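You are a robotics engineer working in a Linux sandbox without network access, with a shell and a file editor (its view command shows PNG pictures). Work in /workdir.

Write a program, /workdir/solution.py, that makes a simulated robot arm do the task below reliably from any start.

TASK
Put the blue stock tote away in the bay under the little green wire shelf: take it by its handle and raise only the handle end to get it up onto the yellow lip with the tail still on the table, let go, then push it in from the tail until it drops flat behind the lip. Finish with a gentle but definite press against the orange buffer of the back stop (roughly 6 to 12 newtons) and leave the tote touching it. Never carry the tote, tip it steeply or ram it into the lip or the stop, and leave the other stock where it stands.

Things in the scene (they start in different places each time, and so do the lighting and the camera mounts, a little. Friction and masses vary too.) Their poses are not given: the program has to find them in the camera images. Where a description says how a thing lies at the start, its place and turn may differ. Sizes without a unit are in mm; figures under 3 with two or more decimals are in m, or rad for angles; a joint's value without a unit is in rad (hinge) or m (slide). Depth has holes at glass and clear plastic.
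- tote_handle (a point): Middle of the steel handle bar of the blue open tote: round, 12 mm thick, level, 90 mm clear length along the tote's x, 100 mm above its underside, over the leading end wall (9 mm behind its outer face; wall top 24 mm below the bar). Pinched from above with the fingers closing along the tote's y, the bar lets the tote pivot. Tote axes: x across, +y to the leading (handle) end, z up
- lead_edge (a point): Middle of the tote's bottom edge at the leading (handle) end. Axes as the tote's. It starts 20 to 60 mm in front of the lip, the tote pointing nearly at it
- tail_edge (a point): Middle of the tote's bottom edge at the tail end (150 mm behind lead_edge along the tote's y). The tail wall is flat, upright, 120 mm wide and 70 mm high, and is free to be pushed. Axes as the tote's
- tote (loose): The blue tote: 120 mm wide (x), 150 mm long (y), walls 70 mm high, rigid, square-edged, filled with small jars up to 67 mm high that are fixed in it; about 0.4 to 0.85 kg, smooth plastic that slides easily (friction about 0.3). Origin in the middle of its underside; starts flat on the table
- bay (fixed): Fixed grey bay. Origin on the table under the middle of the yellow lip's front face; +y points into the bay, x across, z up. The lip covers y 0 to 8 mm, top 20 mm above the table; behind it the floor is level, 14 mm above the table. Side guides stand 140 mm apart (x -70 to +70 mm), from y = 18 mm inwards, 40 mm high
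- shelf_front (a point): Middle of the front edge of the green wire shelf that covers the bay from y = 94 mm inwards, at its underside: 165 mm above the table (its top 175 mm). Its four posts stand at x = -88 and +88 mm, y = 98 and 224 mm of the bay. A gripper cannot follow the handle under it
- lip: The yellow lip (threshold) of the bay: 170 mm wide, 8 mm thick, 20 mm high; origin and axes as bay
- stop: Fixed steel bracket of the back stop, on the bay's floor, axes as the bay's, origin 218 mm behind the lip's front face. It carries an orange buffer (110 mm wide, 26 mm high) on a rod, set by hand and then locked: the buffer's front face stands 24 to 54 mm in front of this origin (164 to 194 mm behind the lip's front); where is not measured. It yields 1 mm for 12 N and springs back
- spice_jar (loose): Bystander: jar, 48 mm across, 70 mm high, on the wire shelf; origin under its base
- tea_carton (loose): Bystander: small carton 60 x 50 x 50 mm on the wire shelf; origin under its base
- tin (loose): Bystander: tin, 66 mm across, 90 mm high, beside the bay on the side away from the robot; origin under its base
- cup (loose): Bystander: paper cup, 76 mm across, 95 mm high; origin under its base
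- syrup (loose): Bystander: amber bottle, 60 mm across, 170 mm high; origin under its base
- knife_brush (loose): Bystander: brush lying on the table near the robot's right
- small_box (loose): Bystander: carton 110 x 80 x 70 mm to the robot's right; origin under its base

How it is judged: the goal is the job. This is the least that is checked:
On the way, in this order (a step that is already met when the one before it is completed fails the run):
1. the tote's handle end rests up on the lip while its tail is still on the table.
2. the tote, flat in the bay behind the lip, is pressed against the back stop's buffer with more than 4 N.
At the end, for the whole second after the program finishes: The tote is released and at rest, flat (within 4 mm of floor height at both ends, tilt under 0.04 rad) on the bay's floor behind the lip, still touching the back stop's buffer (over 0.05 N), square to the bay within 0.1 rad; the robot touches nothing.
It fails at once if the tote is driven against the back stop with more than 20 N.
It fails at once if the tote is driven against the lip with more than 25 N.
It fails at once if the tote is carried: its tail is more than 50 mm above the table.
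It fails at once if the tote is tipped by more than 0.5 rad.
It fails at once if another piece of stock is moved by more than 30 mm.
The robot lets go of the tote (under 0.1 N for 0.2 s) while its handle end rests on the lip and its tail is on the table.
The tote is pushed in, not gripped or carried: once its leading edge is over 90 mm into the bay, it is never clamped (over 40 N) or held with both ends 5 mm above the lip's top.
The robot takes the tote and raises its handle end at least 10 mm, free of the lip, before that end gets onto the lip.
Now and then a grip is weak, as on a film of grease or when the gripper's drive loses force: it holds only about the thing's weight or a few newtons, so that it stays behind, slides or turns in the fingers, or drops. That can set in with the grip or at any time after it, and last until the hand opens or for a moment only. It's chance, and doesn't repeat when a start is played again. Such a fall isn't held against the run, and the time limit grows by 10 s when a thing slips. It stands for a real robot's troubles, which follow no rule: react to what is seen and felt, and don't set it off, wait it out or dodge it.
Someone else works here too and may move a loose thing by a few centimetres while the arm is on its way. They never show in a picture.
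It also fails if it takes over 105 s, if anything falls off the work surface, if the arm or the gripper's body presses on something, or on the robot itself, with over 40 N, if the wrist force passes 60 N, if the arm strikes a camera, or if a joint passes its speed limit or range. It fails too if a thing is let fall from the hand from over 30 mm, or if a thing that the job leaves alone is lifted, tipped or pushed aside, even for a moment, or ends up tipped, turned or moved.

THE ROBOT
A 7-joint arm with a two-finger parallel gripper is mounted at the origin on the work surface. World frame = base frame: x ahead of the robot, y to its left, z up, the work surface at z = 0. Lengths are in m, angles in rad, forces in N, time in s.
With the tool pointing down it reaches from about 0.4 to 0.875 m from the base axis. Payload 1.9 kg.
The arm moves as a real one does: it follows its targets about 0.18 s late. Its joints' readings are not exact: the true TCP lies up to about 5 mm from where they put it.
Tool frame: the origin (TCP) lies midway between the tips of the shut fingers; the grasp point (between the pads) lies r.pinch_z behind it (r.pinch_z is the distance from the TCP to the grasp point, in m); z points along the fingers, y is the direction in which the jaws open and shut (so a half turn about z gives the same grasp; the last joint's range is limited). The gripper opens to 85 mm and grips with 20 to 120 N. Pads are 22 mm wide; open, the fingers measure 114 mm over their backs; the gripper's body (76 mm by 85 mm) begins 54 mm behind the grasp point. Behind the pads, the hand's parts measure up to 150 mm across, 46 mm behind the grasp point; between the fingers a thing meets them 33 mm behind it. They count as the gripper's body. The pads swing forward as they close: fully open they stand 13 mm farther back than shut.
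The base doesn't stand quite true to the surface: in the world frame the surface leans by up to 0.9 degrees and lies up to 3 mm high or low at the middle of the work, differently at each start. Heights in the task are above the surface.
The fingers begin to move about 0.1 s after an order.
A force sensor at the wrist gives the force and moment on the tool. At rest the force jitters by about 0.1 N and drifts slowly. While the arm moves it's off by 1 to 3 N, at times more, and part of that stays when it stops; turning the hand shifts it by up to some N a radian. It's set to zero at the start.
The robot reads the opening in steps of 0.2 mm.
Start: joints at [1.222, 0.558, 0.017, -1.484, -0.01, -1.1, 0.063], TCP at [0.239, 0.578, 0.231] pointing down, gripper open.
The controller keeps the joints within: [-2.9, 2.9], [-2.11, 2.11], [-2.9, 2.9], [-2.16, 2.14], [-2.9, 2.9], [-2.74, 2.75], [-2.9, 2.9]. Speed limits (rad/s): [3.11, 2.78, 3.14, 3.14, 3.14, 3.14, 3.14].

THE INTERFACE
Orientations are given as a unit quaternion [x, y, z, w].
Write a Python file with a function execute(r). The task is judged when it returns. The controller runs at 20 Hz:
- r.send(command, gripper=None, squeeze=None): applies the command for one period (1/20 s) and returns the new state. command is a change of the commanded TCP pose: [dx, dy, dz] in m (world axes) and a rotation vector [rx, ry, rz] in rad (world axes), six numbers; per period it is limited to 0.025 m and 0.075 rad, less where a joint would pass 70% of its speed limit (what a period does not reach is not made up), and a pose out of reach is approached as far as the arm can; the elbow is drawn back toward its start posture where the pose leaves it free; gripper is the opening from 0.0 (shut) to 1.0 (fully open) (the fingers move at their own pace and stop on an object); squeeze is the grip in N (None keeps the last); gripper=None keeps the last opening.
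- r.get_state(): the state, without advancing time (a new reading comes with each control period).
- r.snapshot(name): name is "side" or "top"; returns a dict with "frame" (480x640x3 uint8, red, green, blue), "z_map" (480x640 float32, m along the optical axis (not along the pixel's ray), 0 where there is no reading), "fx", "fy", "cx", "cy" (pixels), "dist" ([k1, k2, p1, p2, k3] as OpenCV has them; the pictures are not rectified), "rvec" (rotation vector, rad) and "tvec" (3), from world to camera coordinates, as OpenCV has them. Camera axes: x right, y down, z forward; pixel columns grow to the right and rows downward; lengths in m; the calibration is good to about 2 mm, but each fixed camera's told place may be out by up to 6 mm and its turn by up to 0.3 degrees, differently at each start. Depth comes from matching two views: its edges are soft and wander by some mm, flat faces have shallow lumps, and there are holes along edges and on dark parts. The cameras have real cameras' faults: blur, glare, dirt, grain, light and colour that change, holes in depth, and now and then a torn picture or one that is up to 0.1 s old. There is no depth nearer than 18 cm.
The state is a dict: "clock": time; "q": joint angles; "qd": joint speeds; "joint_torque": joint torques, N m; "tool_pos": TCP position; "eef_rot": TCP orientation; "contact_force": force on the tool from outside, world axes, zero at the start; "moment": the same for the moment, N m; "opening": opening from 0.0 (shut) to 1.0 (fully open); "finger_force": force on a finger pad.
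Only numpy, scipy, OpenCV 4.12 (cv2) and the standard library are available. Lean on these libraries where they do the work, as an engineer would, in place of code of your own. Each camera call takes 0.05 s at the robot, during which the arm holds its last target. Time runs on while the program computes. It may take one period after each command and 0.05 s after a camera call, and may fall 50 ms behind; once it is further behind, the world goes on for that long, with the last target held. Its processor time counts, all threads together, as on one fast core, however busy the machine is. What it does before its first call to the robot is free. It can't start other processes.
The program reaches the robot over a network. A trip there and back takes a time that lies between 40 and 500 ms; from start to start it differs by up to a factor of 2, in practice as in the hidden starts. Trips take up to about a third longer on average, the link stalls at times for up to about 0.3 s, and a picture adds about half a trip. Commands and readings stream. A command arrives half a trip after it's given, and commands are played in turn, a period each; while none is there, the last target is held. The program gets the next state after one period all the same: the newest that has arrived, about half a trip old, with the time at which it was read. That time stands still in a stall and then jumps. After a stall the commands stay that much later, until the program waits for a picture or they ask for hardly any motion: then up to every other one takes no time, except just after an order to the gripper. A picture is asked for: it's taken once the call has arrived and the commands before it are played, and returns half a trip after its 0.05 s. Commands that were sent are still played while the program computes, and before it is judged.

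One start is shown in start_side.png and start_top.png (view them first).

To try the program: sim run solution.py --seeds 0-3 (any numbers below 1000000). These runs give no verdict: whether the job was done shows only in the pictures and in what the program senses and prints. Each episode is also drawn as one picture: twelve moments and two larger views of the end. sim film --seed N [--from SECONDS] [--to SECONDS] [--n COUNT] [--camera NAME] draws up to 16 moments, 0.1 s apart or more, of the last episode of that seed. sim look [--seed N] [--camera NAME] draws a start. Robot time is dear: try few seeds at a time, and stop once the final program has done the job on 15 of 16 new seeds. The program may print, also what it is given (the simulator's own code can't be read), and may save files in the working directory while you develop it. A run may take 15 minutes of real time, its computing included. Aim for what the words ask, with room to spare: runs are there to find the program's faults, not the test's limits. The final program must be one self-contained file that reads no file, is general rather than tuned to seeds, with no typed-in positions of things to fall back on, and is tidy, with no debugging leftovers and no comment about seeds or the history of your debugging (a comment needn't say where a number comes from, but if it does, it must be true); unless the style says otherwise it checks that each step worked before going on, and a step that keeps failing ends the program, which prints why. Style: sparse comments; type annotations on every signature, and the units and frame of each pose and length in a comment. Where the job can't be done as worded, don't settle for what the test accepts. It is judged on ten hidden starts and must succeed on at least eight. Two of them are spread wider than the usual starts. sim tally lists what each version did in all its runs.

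View /workdir/start_side.png

View /workdir/start_top.png

```bash
cd /workdir; ls -la; sim --help; sim run --help; sim look --help; sim film --help; nproc; python3 -V
```

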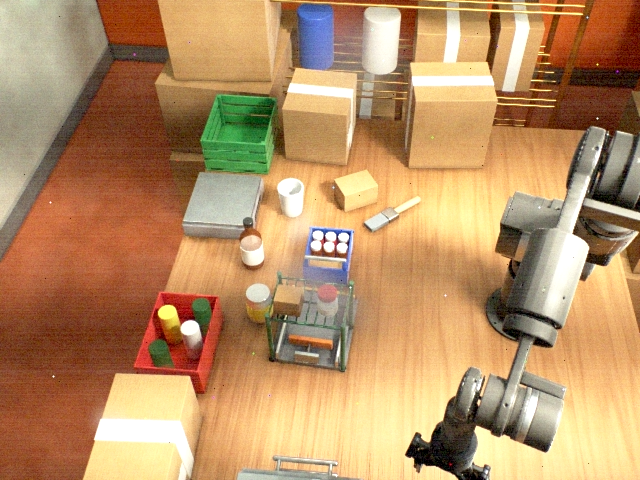

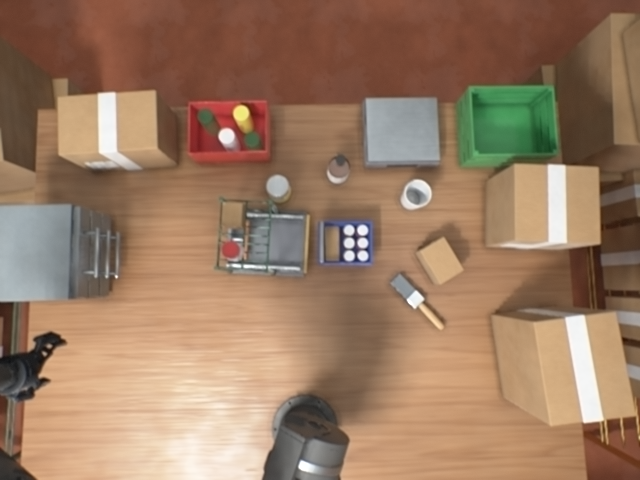

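```text
total 872
drwxr-xr-x  3 agent agent   4096 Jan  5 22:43 .
drwxr-xr-x 23 root  root    4096 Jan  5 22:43 ..
drwxr-xr-x  2 agent agent   4096 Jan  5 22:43 pics
-rw-r--r--  1 agent agent 565058 Jan  1  1970 start_side.png
-rw-r--r--  1 agent agent 314928 Jan  1  1970 start_top.png
usage: sim [-h] {run,look,film,tally} ...

positional arguments:
  {run,look,film,tally}

options:
  -h, --help            show this help message and exit
usage: sim run [-h] [--seeds SEEDS] [--film] program

positional arguments:
  program

options:
  -h, --help     show this help message and exit
  --seeds SEEDS
  --film
usage: sim look [-h] [--seed SEED] [--camera CAMERA]

options:
  -h, --help       show this help message and exit
  --seed SEED
  --camera CAMERA
usage: sim film [-h] [--seed SEED] [--from START] [--to STOP] [--n N]
                [--camera CAMERA]

options:
  -h, --help       show this help message and exit
  --seed SEED
  --from START
  --to STOP
  --n N
  --camera CAMERA
4
Python 3.13.15
```

```bash
cd /workdir; mkdir -p data; cat > cap.py <<'E'
import numpy as np, pickle, time, os
def execute(r):
    s=r.get_state(); print(s, r.pinch_z, [a for a in dir(r) if not a.startswith('_')])
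    d={'top':[], 'side':[]}
    for i in range(5):
        for n in d:
            d[n].append(r.snapshot(n))
    print(r.get_state()['clock'])
    for n in d: print({k:v for k,v in d[n][0].items() if k not in('frame','z_map')})
    f='data/cap_%d.pkl'%(abs(d['top'][0]['tvec'][0])*1e7); print(f)
    pickle.dump(d,open(f,'wb'))
E
sim run cap.py --seeds 0-7; ls data pics
```

```text
seed 0: ran (4.89 s)
  peaks (forces smoothed over 0.04 s; joint_speed as a share of its limit): {'wrist_N': 0.15, 'joint_speed': 0.0}
  printed:
    {'clock': 0.0, 'q': array([ 1.22219841,  0.55886898,  0.01740401, -1.48482569, -0.01020563,
           -1.09960197,  0.06260491]), 'qd': array([-0.00167594, -0.00285273, -0.00123469, -0.00064851,  0.00074834,
            0.00234065,  0.00038098]), 'joint_torque': array([-1.01376080e-01, -7.70385627e+01, -2.52625255e+00,  1.48500805e+01,
           -7.24386935e-01, -4.13365054e-02,  5.07583182e-03]), 'tool_pos': array([0.23846184, 0.57736371, 0.23040964]), 'eef_rot': array([ 8.31214803e-01,  5.55950802e-01, -6.84484264e-04,  4.33423032e-04]), 'contact_force': array([0., 0., 0.]), 'moment': array([-0.00288492, -0.00186607, -0.00433938]), 'finger_force': 0.0, 'opening': 0.9989461358313818} 0.0187 ['Unreachable', 'get_state', 'pinch_z', 'send', 'snapshot']
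    3.5
    {'fx': 438.34666666666664, 'fy': 438.34666666666664, 'cx': 319.5, 'cy': 239.5, 'dist': array([-0.05,  0.06,  0.  ,  0.  ,  0.  ]), 'rvec': array([ 2.16777942, -2.18433953,  0.08414222]), 'tvec': array([-0.04309289,  0.52322969,  1.22360268])}
    {'fx': 662.2, 'fy': 662.2, 'cx': 337.2, 'cy': 257.1, 'dist': array([0.0486, 0.    , 0.    , 0.    , 0.    ]), 'rvec': array([ 0.19748885, -2.90606301,  1.0865987 ]), 'tvec': array([0.50061972, 0.16894688, 1.71481904])}
    data/cap_430928.pkl
seed 1: ran (3.42 s)
  peaks (forces smoothed over 0.04 s; joint_speed as a share of its limit): {'wrist_N': 0.08, 'joint_speed': 0.0}
  printed:
    {'clock': 0.0, 'q': array([ 1.22221948,  0.55886847,  0.01740134, -1.48482889, -0.01020376,
           -1.09959623,  0.06259851]), 'qd': array([-1.41044511e-03, -8.69490668e-04,  1.82364767e-03,  1.55570303e-03,
            1.06005968e-03, -1.31658479e-05,  1.12019874e-03]), 'joint_torque': array([-6.55583344e-01, -7.69758194e+01, -2.62270115e+00,  1.97625307e+01,
           -7.41367704e-01, -9.49773064e-03,  4.94248556e-03]), 'tool_pos': array([0.23845055, 0.57736837, 0.2304089 ]), 'eef_rot': array([ 8.31208028e-01,  5.55960934e-01, -6.83358596e-04,  4.32406424e-04]), 'contact_force': array([0., 0., 0.]), 'moment': array([ 0.00428215, -0.00979735,  0.00289865]), 'finger_force': 0.0, 'opening': 0.9989461358313818} 0.0187 ['Unreachable', 'get_state', 'pinch_z', 'send', 'snapshot']
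    2.0583
    {'fx': 438.34666666666664, 'fy': 438.34666666666664, 'cx': 319.5, 'cy': 239.5, 'dist': array([-0.05,  0.06,  0.  ,  0.  ,  0.  ]), 'rvec': array([ 2.15771008, -2.20175106,  0.0873518 ]), 'tvec': array([-0.02153714,  0.5201023 ,  1.24422684])}
    {'fx': 662.2, 'fy': 662.2, 'cx': 337.2, 'cy': 257.1, 'dist': array([0.0486, 0.    , 0.    , 0.    , 0.    ]), 'rvec': array([ 0.13802273, -2.9049484 ,  1.09270421]), 'tvec': array([0.50568936, 0.14180775, 1.7387236 ])}
    data/cap_215371.pkl
seed 2: ran (4.04 s)
  peaks (forces smoothed over 0.04 s; joint_speed as a share of its limit): {'wrist_N': 0.03, 'joint_speed': 0.0}
  printed:
    {'clock': 0.0, 'q': array([ 1.22220321,  0.55889809,  0.01739804, -1.48481959, -0.01021042,
           -1.09959054,  0.06260072]), 'qd': array([ 0.00090621,  0.00058104,  0.00104773, -0.00106653,  0.00067886,
            0.00053926,  0.00011498]), 'joint_torque': array([ 3.56888659e-02, -5.11915557e+01, -2.50903479e+00,  1.95494712e+01,
           -7.18096912e-01, -4.63087328e-02, -8.65599488e-04]), 'tool_pos': array([0.23846488, 0.57736725, 0.23039421]), 'eef_rot': array([ 8.31213116e-01,  5.55953317e-01, -6.87023565e-04,  4.39690365e-04]), 'contact_force': array([0., 0., 0.]), 'moment': array([ 0.00107844,  0.00562631, -0.0030643 ]), 'finger_force': 0.0, 'opening': 0.9989461358313818} 0.0187 ['Unreachable', 'get_state', 'pinch_z', 'send', 'snapshot']
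    2.675
    {'fx': 438.34666666666664, 'fy': 438.34666666666664, 'cx': 319.5, 'cy': 239.5, 'dist': array([-0.05,  0.06,  0.  ,  0.  ,  0.  ]), 'rvec': array([ 2.19835326, -2.1650949 ,  0.11594471]), 'tvec': array([-0.05541755,  0.52432365,  1.24235287])}
    {'fx': 662.2, 'fy': 662.2, 'cx': 337.2, 'cy': 257.1, 'dist': array([0.0486, 0.    , 0.    , 0.    , 0.    ]), 'rvec': array([ 0.19430544, -2.89361716,  1.07306665]), 'tvec': array([0.52185541, 0.16853421, 1.74462734])}
    data/cap_554175.pkl
seed 3: ran (4.12 s)
  peaks (forces smoothed over 0.04 s; joint_speed as a share of its limit): {'wrist_N': 0.16, 'joint_speed': 0.0}
  printed:
    {'clock': 0.0, 'q': array([ 1.22217824,  0.55887259,  0.01738754, -1.484826  , -0.01020444,
           -1.09959505,  0.06260176]), 'qd': array([-2.72590542e-05, -1.28097120e-03, -1.33241063e-04, -1.00288761e-03,
            5.63971226e-04, -1.29882527e-03,  8.90904007e-05]), 'joint_torque': array([ 7.19472251e-01, -7.71183457e+01, -2.25504805e+00,  1.48296899e+01,
           -6.91052195e-01, -3.90786739e-02,  6.07346250e-03]), 'tool_pos': array([0.23848194, 0.57735599, 0.23040824]), 'eef_rot': array([ 8.31223565e-01,  5.55937704e-01, -6.81062439e-04,  4.35567238e-04]), 'contact_force': array([0., 0., 0.]), 'moment': array([-0.00284995, -0.00396195, -0.00605851]), 'finger_force': 0.0, 'opening': 0.9989461358313818} 0.0187 ['Unreachable', 'get_state', 'pinch_z', 'send', 'snapshot']
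    2.7333
    {'fx': 438.34666666666664, 'fy': 438.34666666666664, 'cx': 319.5, 'cy': 239.5, 'dist': array([-0.05,  0.06,  0.  ,  0.  ,  0.  ]), 'rvec': array([ 2.20248722, -2.15220548,  0.06519059]), 'tvec': array([-0.03160799,  0.49909819,  1.25075558])}
    {'fx': 662.2, 'fy': 662.2, 'cx': 337.2, 'cy': 257.1, 'dist': array([0.0486, 0.    , 0.    , 0.    , 0.    ]), 'rvec': array([ 0.17437702, -2.87289674,  1.119559  ]), 'tvec': array([0.48856722, 0.17601619, 1.71828321])}
    data/cap_316079.pkl
seed 4: ran (3.84 s, 0.06 s of it while the program computed)
  peaks (forces smoothed over 0.04 s; joint_speed as a share of its limit): {'wrist_N': 0.03, 'joint_speed': 0.0}
  printed:
    {'clock': 0.0, 'q': array([ 1.22221482,  0.55887883,  0.01739909, -1.48482311, -0.01020369,
           -1.09959902,  0.06259464]), 'qd': array([-0.00052735, -0.00081195, -0.00072712,  0.00040247,  0.00069768,
           -0.00103475,  0.00014006]), 'joint_torque': array([-4.67499721e-01, -5.04275875e+01, -2.55788393e+00,  1.97640932e+01,
           -7.39540725e-01, -2.81185319e-03, -2.14925441e-03]), 'tool_pos': array([0.23845477, 0.57736781, 0.23040461]), 'eef_rot': array([ 8.31208795e-01,  5.55959783e-01, -6.86010747e-04,  4.35029797e-04]), 'contact_force': array([0., 0., 0.]), 'moment': array([ 0.01125318, -0.00808251,  0.01208463]), 'finger_force': 0.0, 'opening': 0.9989461358313818} 0.0187 ['Unreachable', 'get_state', 'pinch_z', 'send', 'snapshot']
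    2.425
    {'fx': 438.34666666666664, 'fy': 438.34666666666664, 'cx': 319.5, 'cy': 239.5, 'dist': array([-0.05,  0.06,  0.  ,  0.  ,  0.  ]), 'rvec': array([ 2.18269678, -2.1580282 ,  0.08146689]), 'tvec': array([-0.03174683,  0.52490594,  1.24752712])}
    {'fx': 662.2, 'fy': 662.2, 'cx': 337.2, 'cy': 257.1, 'dist': array([0.0486, 0.    , 0.    , 0.    , 0.    ]), 'rvec': array([ 0.13600785, -2.9246334 ,  1.09040117]), 'tvec': array([0.4840981 , 0.16169046, 1.74282253])}
    data/cap_317468.pkl
seed 5: ran (4.33 s)
  peaks (forces smoothed over 0.04 s; joint_speed as a share of its limit): {'wrist_N': 0.16, 'joint_speed': 0.0}
  printed:
    {'clock': 0.0, 'q': array([ 1.22220332,  0.55886216,  0.01740175, -1.48483181, -0.01020289,
           -1.09959883,  0.06259379]), 'qd': array([-0.00091718, -0.00454925,  0.0004544 , -0.00034089,  0.00076844,
           -0.00246088, -0.00117405]), 'joint_torque': array([-1.19723672e-01, -7.69941194e+01, -2.57305082e+00,  1.47992586e+01,
           -7.27863843e-01, -5.20235106e-02,  7.21758002e-03]), 'tool_pos': array([0.23845882, 0.57736295, 0.23041175]), 'eef_rot': array([ 8.31211210e-01,  5.55956177e-01, -6.83315383e-04,  4.31807231e-04]), 'contact_force': array([0., 0., 0.]), 'moment': array([-0.00095102,  0.00254559,  0.0040806 ]), 'finger_force': 0.0, 'opening': 0.9989461358313818} 0.0187 ['Unreachable', 'get_state', 'pinch_z', 'send', 'snapshot']
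    2.9333
    {'fx': 438.34666666666664, 'fy': 438.34666666666664, 'cx': 319.5, 'cy': 239.5, 'dist': array([-0.05,  0.06,  0.  ,  0.  ,  0.  ]), 'rvec': array([ 2.1664015 , -2.20135868,  0.09130577]), 'tvec': array([-0.03666107,  0.51064893,  1.23497887])}
    {'fx': 662.2, 'fy': 662.2, 'cx': 337.2, 'cy': 257.1, 'dist': array([0.0486, 0.    , 0.    , 0.    , 0.    ]), 'rvec': array([ 0.13863169, -2.88942771,  1.07865929]), 'tvec': array([0.50311488, 0.15846247, 1.73152611])}
    data/cap_366610.pkl
seed 6: ran (3.78 s)
  peaks (forces smoothed over 0.04 s; joint_speed as a share of its limit): {'wrist_N': 0.08, 'joint_speed': 0.0}
  printed:
    {'clock': 0.0, 'q': array([ 1.22221414,  0.55886859,  0.01740201, -1.48482667, -0.01020814,
           -1.09959329,  0.06259925]), 'qd': array([ 1.23223818e-04, -1.45203267e-03, -3.75579877e-04, -1.08936287e-04,
            6.73401825e-04, -1.44586902e-05,  1.02151653e-04]), 'joint_torque': array([-5.97520733e-01, -7.71897627e+01, -2.63402740e+00,  1.97073217e+01,
           -7.48262477e-01, -1.82091264e-02,  1.12793622e-03]), 'tool_pos': array([0.2384552 , 0.57736893, 0.23040978]), 'eef_rot': array([ 8.31209012e-01,  5.55959467e-01, -6.80272477e-04,  4.32284103e-04]), 'contact_force': array([0., 0., 0.]), 'moment': array([0.00495077, 0.00180164, 0.0022962 ]), 'finger_force': 0.0, 'opening': 0.9989461358313818} 0.0187 ['Unreachable', 'get_state', 'pinch_z', 'send', 'snapshot']
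    2.4333
    {'fx': 438.34666666666664, 'fy': 438.34666666666664, 'cx': 319.5, 'cy': 239.5, 'dist': array([-0.05,  0.06,  0.  ,  0.  ,  0.  ]), 'rvec': array([ 2.2063992 , -2.17848051,  0.06147425]), 'tvec': array([-0.05598811,  0.52311968,  1.24994749])}
    {'fx': 662.2, 'fy': 662.2, 'cx': 337.2, 'cy': 257.1, 'dist': array([0.0486, 0.    , 0.    , 0.    , 0.    ]), 'rvec': array([ 0.18705557, -2.91274305,  1.11165302]), 'tvec': array([0.4875285 , 0.1906379 , 1.73135965])}
    data/cap_559881.pkl
seed 7: ran (4.1 s)
  peaks (forces smoothed over 0.04 s; joint_speed as a share of its limit): {'wrist_N': 0.23, 'joint_speed': 0.0}
  printed:
    {'clock': 0.0, 'q': array([ 1.22218744,  0.55885374,  0.01739612, -1.48483373, -0.01020538,
           -1.09959779,  0.06259918]), 'qd': array([ 1.64359341e-06, -4.04834067e-03,  1.18610912e-03, -7.87454552e-04,
            6.26354756e-04,  7.56160544e-04, -3.92507230e-04]), 'joint_torque': array([ 2.69596594e-01, -7.68346311e+01, -2.46122615e+00,  1.95138977e+01,
           -7.12258213e-01, -6.06649686e-02,  5.41364393e-03]), 'tool_pos': array([0.23847149, 0.57735734, 0.23041679]), 'eef_rot': array([ 8.31218132e-01,  5.55945834e-01, -6.78724626e-04,  4.31663824e-04]), 'contact_force': array([0., 0., 0.]), 'moment': array([-0.00604327,  0.00404709,  0.01096382]), 'finger_force': 0.0, 'opening': 0.9989461358313818} 0.0187 ['Unreachable', 'get_state', 'pinch_z', 'send', 'snapshot']
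    2.7167
    {'fx': 438.34666666666664, 'fy': 438.34666666666664, 'cx': 319.5, 'cy': 239.5, 'dist': array([-0.05,  0.06,  0.  ,  0.  ,  0.  ]), 'rvec': array([ 2.18594297, -2.12425404,  0.08194718]), 'tvec': array([-0.03668497,  0.51664231,  1.21991097])}
    {'fx': 662.2, 'fy': 662.2, 'cx': 337.2, 'cy': 257.1, 'dist': array([0.0486, 0.    , 0.    , 0.    , 0.    ]), 'rvec': array([ 0.12934124, -2.89796859,  1.04350939]), 'tvec': array([0.49653115, 0.1255385 , 1.72572637])}
    data/cap_366849.pkl
8 run
data:
cap_215371.pkl
cap_316079.pkl
cap_317468.pkl
cap_366610.pkl
cap_366849.pkl
cap_430928.pkl
cap_554175.pkl
cap_559881.pkl

pics:
```

```bash
cd /workdir; i=0; for n in 430928 215371 554175 316079 317468 366610 559881 366849; do mv data/cap_$n.pkl data/s$i.pkl; i=$((i+1)); done
cat > v1.py <<'E'
import pickle,numpy as np,cv2
rows=[]
for i in range(8):
    d=pickle.load(open(f'data/s{i}.pkl','rb'))
    a=d['top'][0]['frame'][150:330,190:430]; b=d['side'][0]['frame'][200:380,200:440]
    rows.append(cv2.resize(np.hstack([a,b]),None,fx=2,fy=2,interpolation=cv2.INTER_CUBIC))
cv2.imwrite('pics/a.png',np.hstack([np.vstack(rows[:4]),np.vstack(rows[4:])])[...,::-1])
d=pickle.load(open('data/s0.pkl','rb'))
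o=[]
for n,sl in (('top',np.s_[185:305,205:395]),('side',np.s_[215:335,230:420])):
    s=d[n][0]
    K=np.array([[s['fx'],0,s['cx']],[0,s['fy'],s['cy']],[0,0,1]])
    uv=np.stack(np.meshgrid(np.arange(640.),np.arange(480.)),-1)
    ry=cv2.undistortPoints(uv.reshape(-1,1,2),K,s['dist']).reshape(480,640,2)
    R=cv2.Rodrigues(s['rvec'])[0]
    col=[s['frame'][sl][...,::-1]]
    Z=np.array([x['z_map'] for x in d[n]]);Z[Z==0]=np.nan
    for z in (Z[0],np.nanmedian(Z,0)):
        P=(np.dstack([ry,np.ones((480,640))])*z[...,None]-s['tvec'])@R
        h=cv2.applyColorMap(np.clip((np.nan_to_num(P[...,2])+.01)/.13*255,0,255).astype('u1'),cv2.COLORMAP_TURBO);h[np.isnan(z)]=255
        col.append(h[sl])
    o.append(cv2.resize(np.vstack(col),None,fx=4,fy=4,interpolation=cv2.INTER_NEAREST))
cv2.imwrite('pics/b.png',np.hstack(o))
E
python3 v1.py 2>/dev/null
```

View /workdir/pics/a.png

View /workdir/pics/b.png

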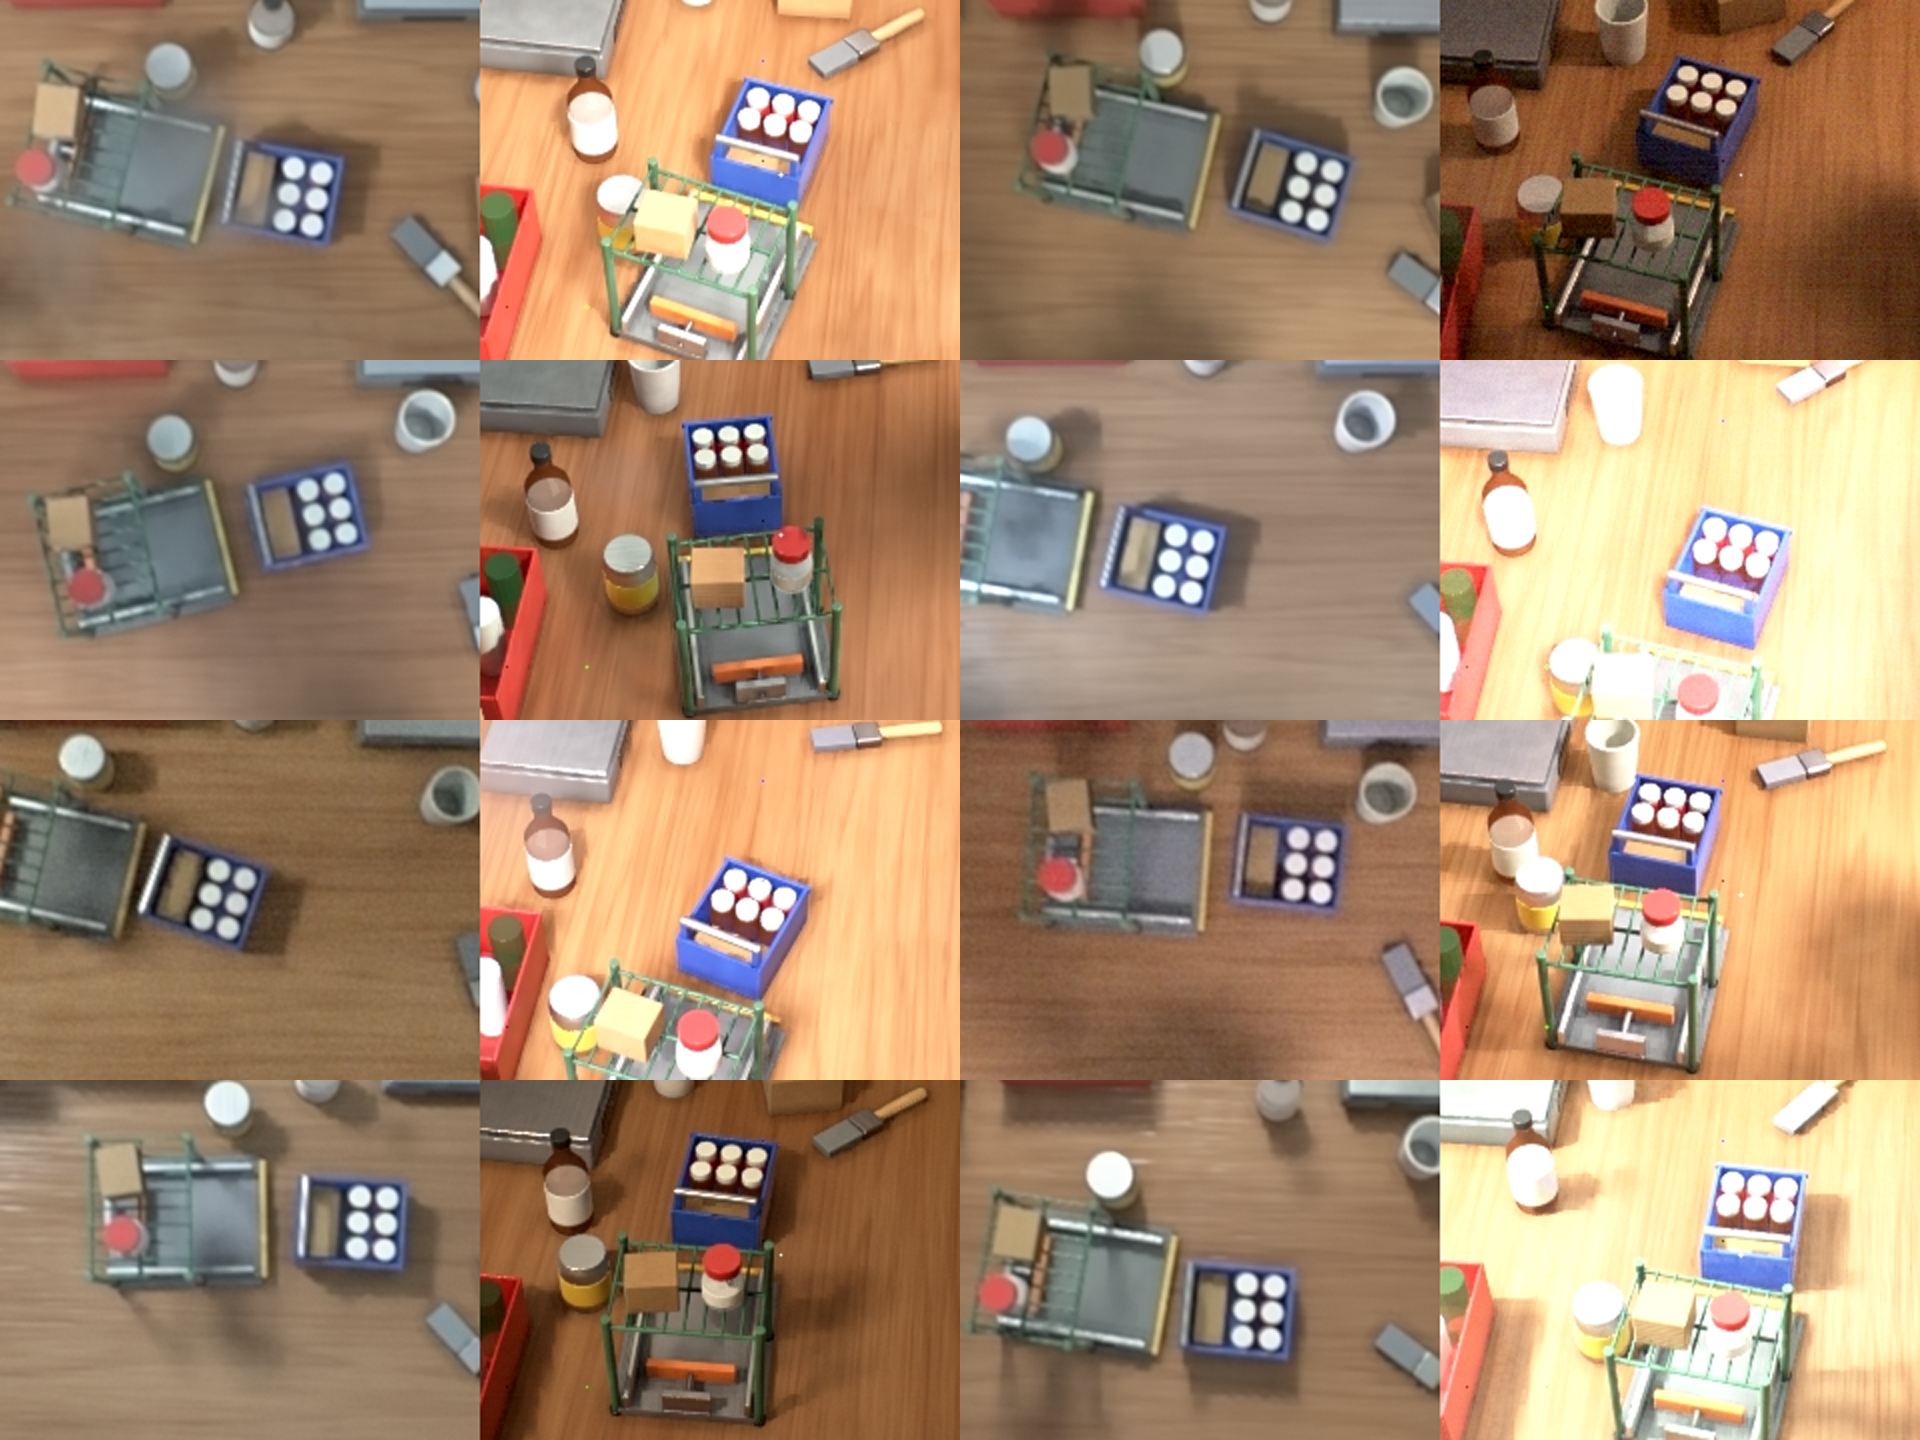

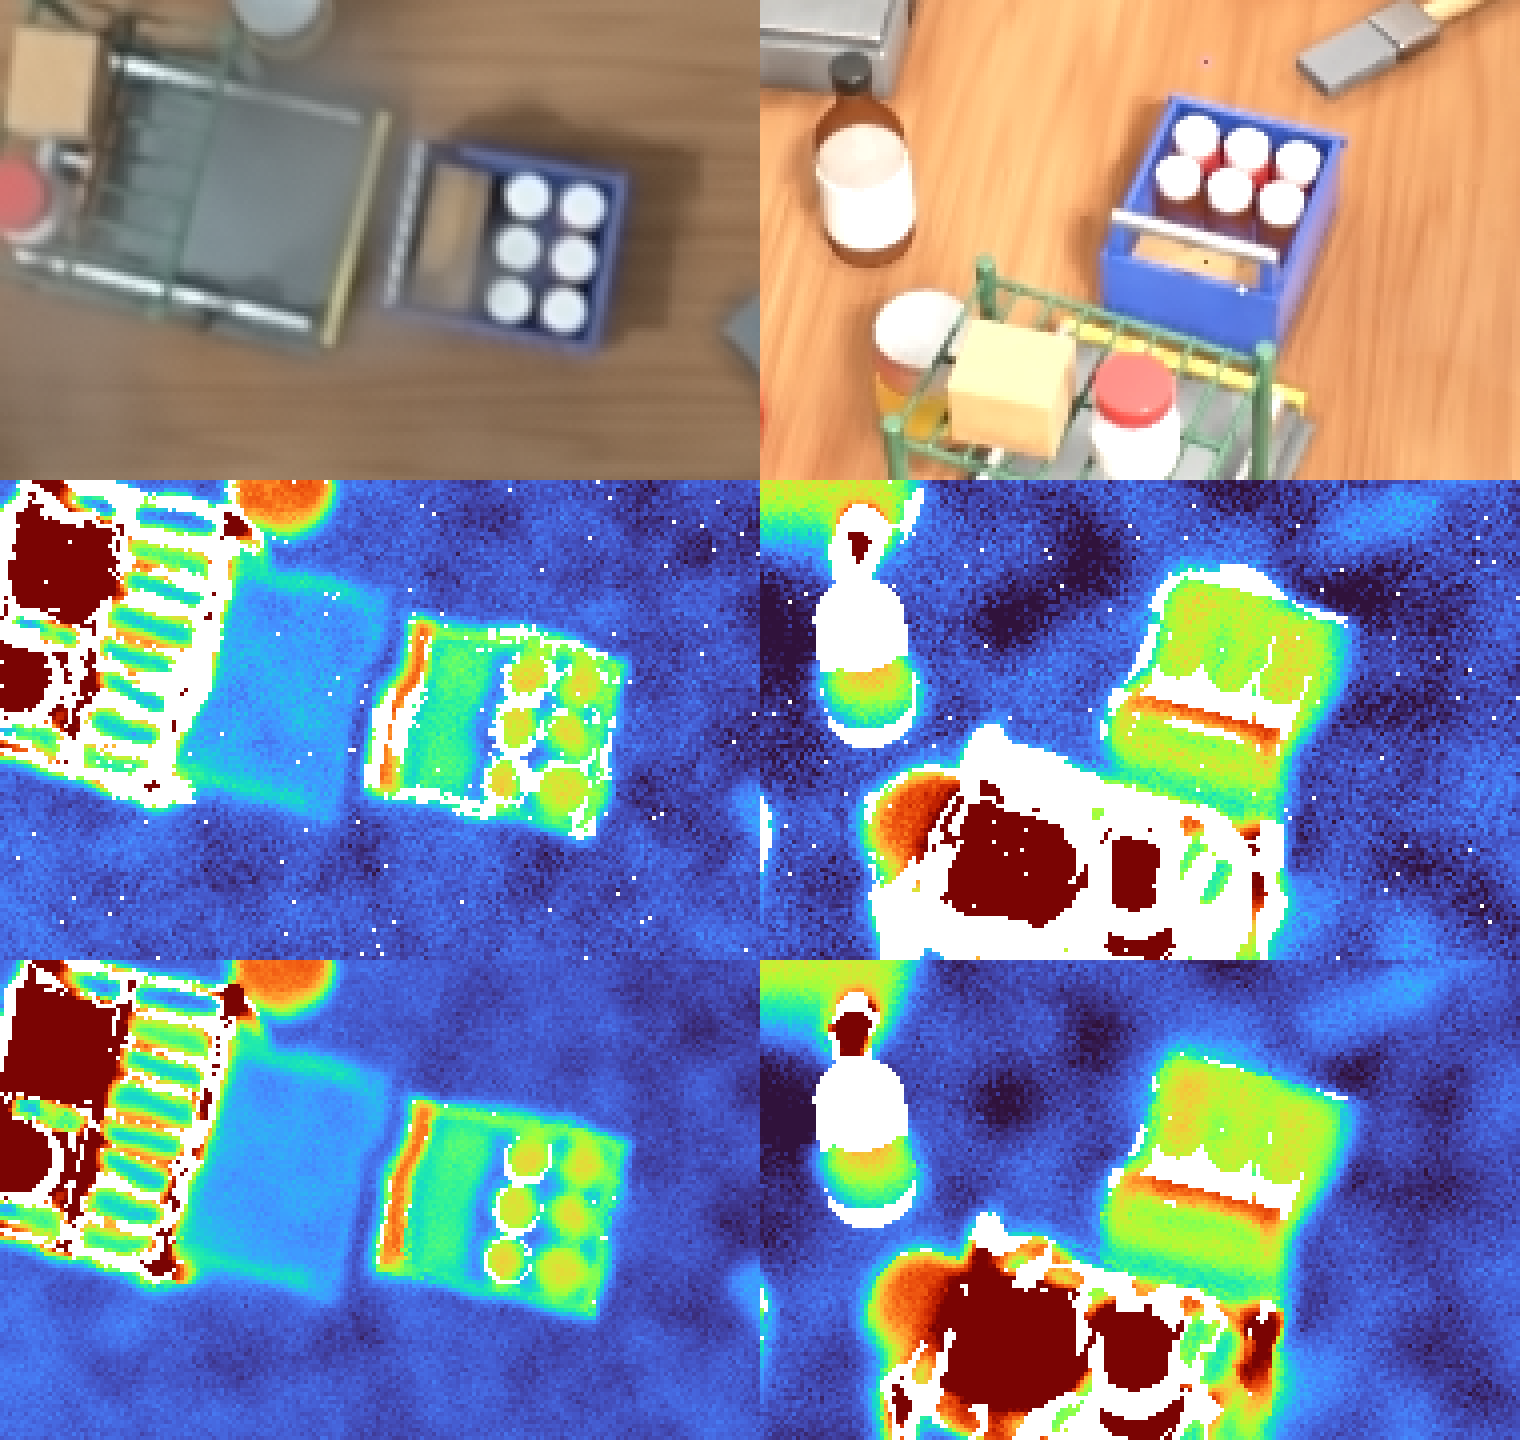

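```bash
cd /workdir; cat > v2.py <<'E'
import pickle,numpy as np,cv2
def geo(s):
    K=np.array([[s['fx'],0,s['cx']],[0,s['fy'],s['cy']],[0,0,1]]);R=cv2.Rodrigues(s['rvec'])[0]
    uv=np.stack(np.meshgrid(np.arange(640.),np.arange(480.)),-1)
    ry=cv2.undistortPoints(uv.reshape(-1,1,2),K,s['dist']).reshape(480,640,2)
    return K,R,np.dstack([ry,np.ones((480,640))])
rows=[]
for i in range(8):
    d=pickle.load(open(f'data/s{i}.pkl','rb'))
    for n in('side','top'):
        s=d[n][0];K,R,ry=geo(s)
        Z=np.array([x['z_map'] for x in d[n]]);z=np.median(Z,0)
        P=(ry*z[...,None]-s['tvec'])@R
        Q=P[(abs(P[...,2])<.03)&(np.hypot(P[...,0]-.5,P[...,1])<.4)]
        A=np.c_[Q[:,0]-.55,Q[:,1],np.ones(len(Q))];m=np.ones(len(Q),bool)
        for t in(.012,.008,.006,.006):
            c=np.linalg.lstsq(A[m],Q[m,2],rcond=None)[0];m=abs(A@c-Q[:,2])<t
        print(i,n,(-s['tvec']@R).round(3),(c*1e3).round(1),[int(x['frame'].mean()) for x in d[n]])
    f=np.median([x['frame'] for x in d['top'][:3]],0).astype('f4')
    b=(f[...,2]-f[...,:2].max(-1))/(f.sum(-1)+30)
    m=(b>.06)&(P[...,2]>.02)&(P[...,2]<.12);c=np.median(P[m],0);print(c,m.sum())
    X,Y=np.meshgrid(np.arange(-.16,.16,.001)+c[0],np.arange(.36,-.12,-.001)+c[1])
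    uv=cv2.projectPoints(np.dstack([X,Y,X*0+.02]).reshape(-1,3),s['rvec'],s['tvec'],K,s['dist'])[0].reshape(*X.shape,2).astype('f4')
    o=cv2.remap(f,uv,None,cv2.INTER_CUBIC);L=np.log(o.clip(0)+10)
    g=lambda a:np.dstack([a]*3)
    rows.append(np.hstack([o,g(128+250*(L[...,1]-L[...,2])),g(128+450*(L[...,1]-.6*L[...,0]-.4*L[...,2]))]).clip(0,255))
cv2.imwrite('pics/a.png',np.hstack([np.vstack(rows[:4]),np.vstack(rows[4:])])[...,::-1].astype('u1'))
E
python3 v2.py
```

View /workdir/pics/a.png

```text
0 side [0.386 1.056 1.399] [-6.7  8.7  1.8] [158, 157, 156, 156, 156]
0 top [ 0.419 -0.054  1.263] [-1.2  9.5  2.8] [116, 116, 116, 116, 116]
[ 0.52341378 -0.11911352  0.04309451] 494
1 side [0.402 1.083 1.402] [-13.7  -4.2   1.6] [122, 123, 121, 122, 116]
1 top [ 0.417 -0.032  1.282] [-13.2   3.7  -8.5] [124, 124, 124, 124, 124]
[ 0.56536068 -0.13297072  0.03565204] 539
2 side [0.378 1.071 1.434] [10.2 18.7 -1. ] [161, 161, 161, 161, 165]
2 top [ 0.41  -0.029  1.286] [ 6.1 12.1 -2.5] [94, 94, 94, 94, 94]
[ 0.53428544 -0.0044299   0.0357396 ] 252
3 side [0.344 1.085 1.388] [16.2 -4.   5.1] [67, 66, 67, 67, 67]
3 top [ 0.407 -0.038  1.284] [15.   0.6  1.9] [111, 111, 111, 111, 111]
[ 0.54856812 -0.18174442  0.04763259] 552
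4 side [0.413 1.058 1.417] [-9.4 -0.2 -3.9] [57, 57, 53, 65, 58]
4 top [ 0.414 -0.043  1.288] [-10.4  -2.4  -1.8] [98, 98, 98, 98, 98]
[ 0.55211802 -0.15129431  0.04406916] 335
5 side [0.368 1.06  1.42 ] [  0.5  15.6 -11.1] [205, 205, 205, 202, 207]
5 top [ 0.412 -0.037  1.271] [-0.7 13.2 -0.8] [132, 132, 132, 132, 132]
[0.49079602 0.00623198 0.03486558] 722
6 side [0.401 1.064 1.407] [-3.9  2.5  6. ] [155, 154, 154, 161, 155]
6 top [ 0.452 -0.05   1.278] [-9.4 -3.3  0.9] [103, 102, 102, 102, 102]
[ 0.62034197 -0.18062481  0.04662201] 320
7 side [0.357 1.046 1.421] [ 6.9 12.2  5.2] [189, 183, 189, 184, 189]
7 top [ 0.389 -0.058  1.265] [10.  11.1  1.6] [110, 110, 110, 110, 110]
[ 0.44055529 -0.08580732  0.03820959] 474
```

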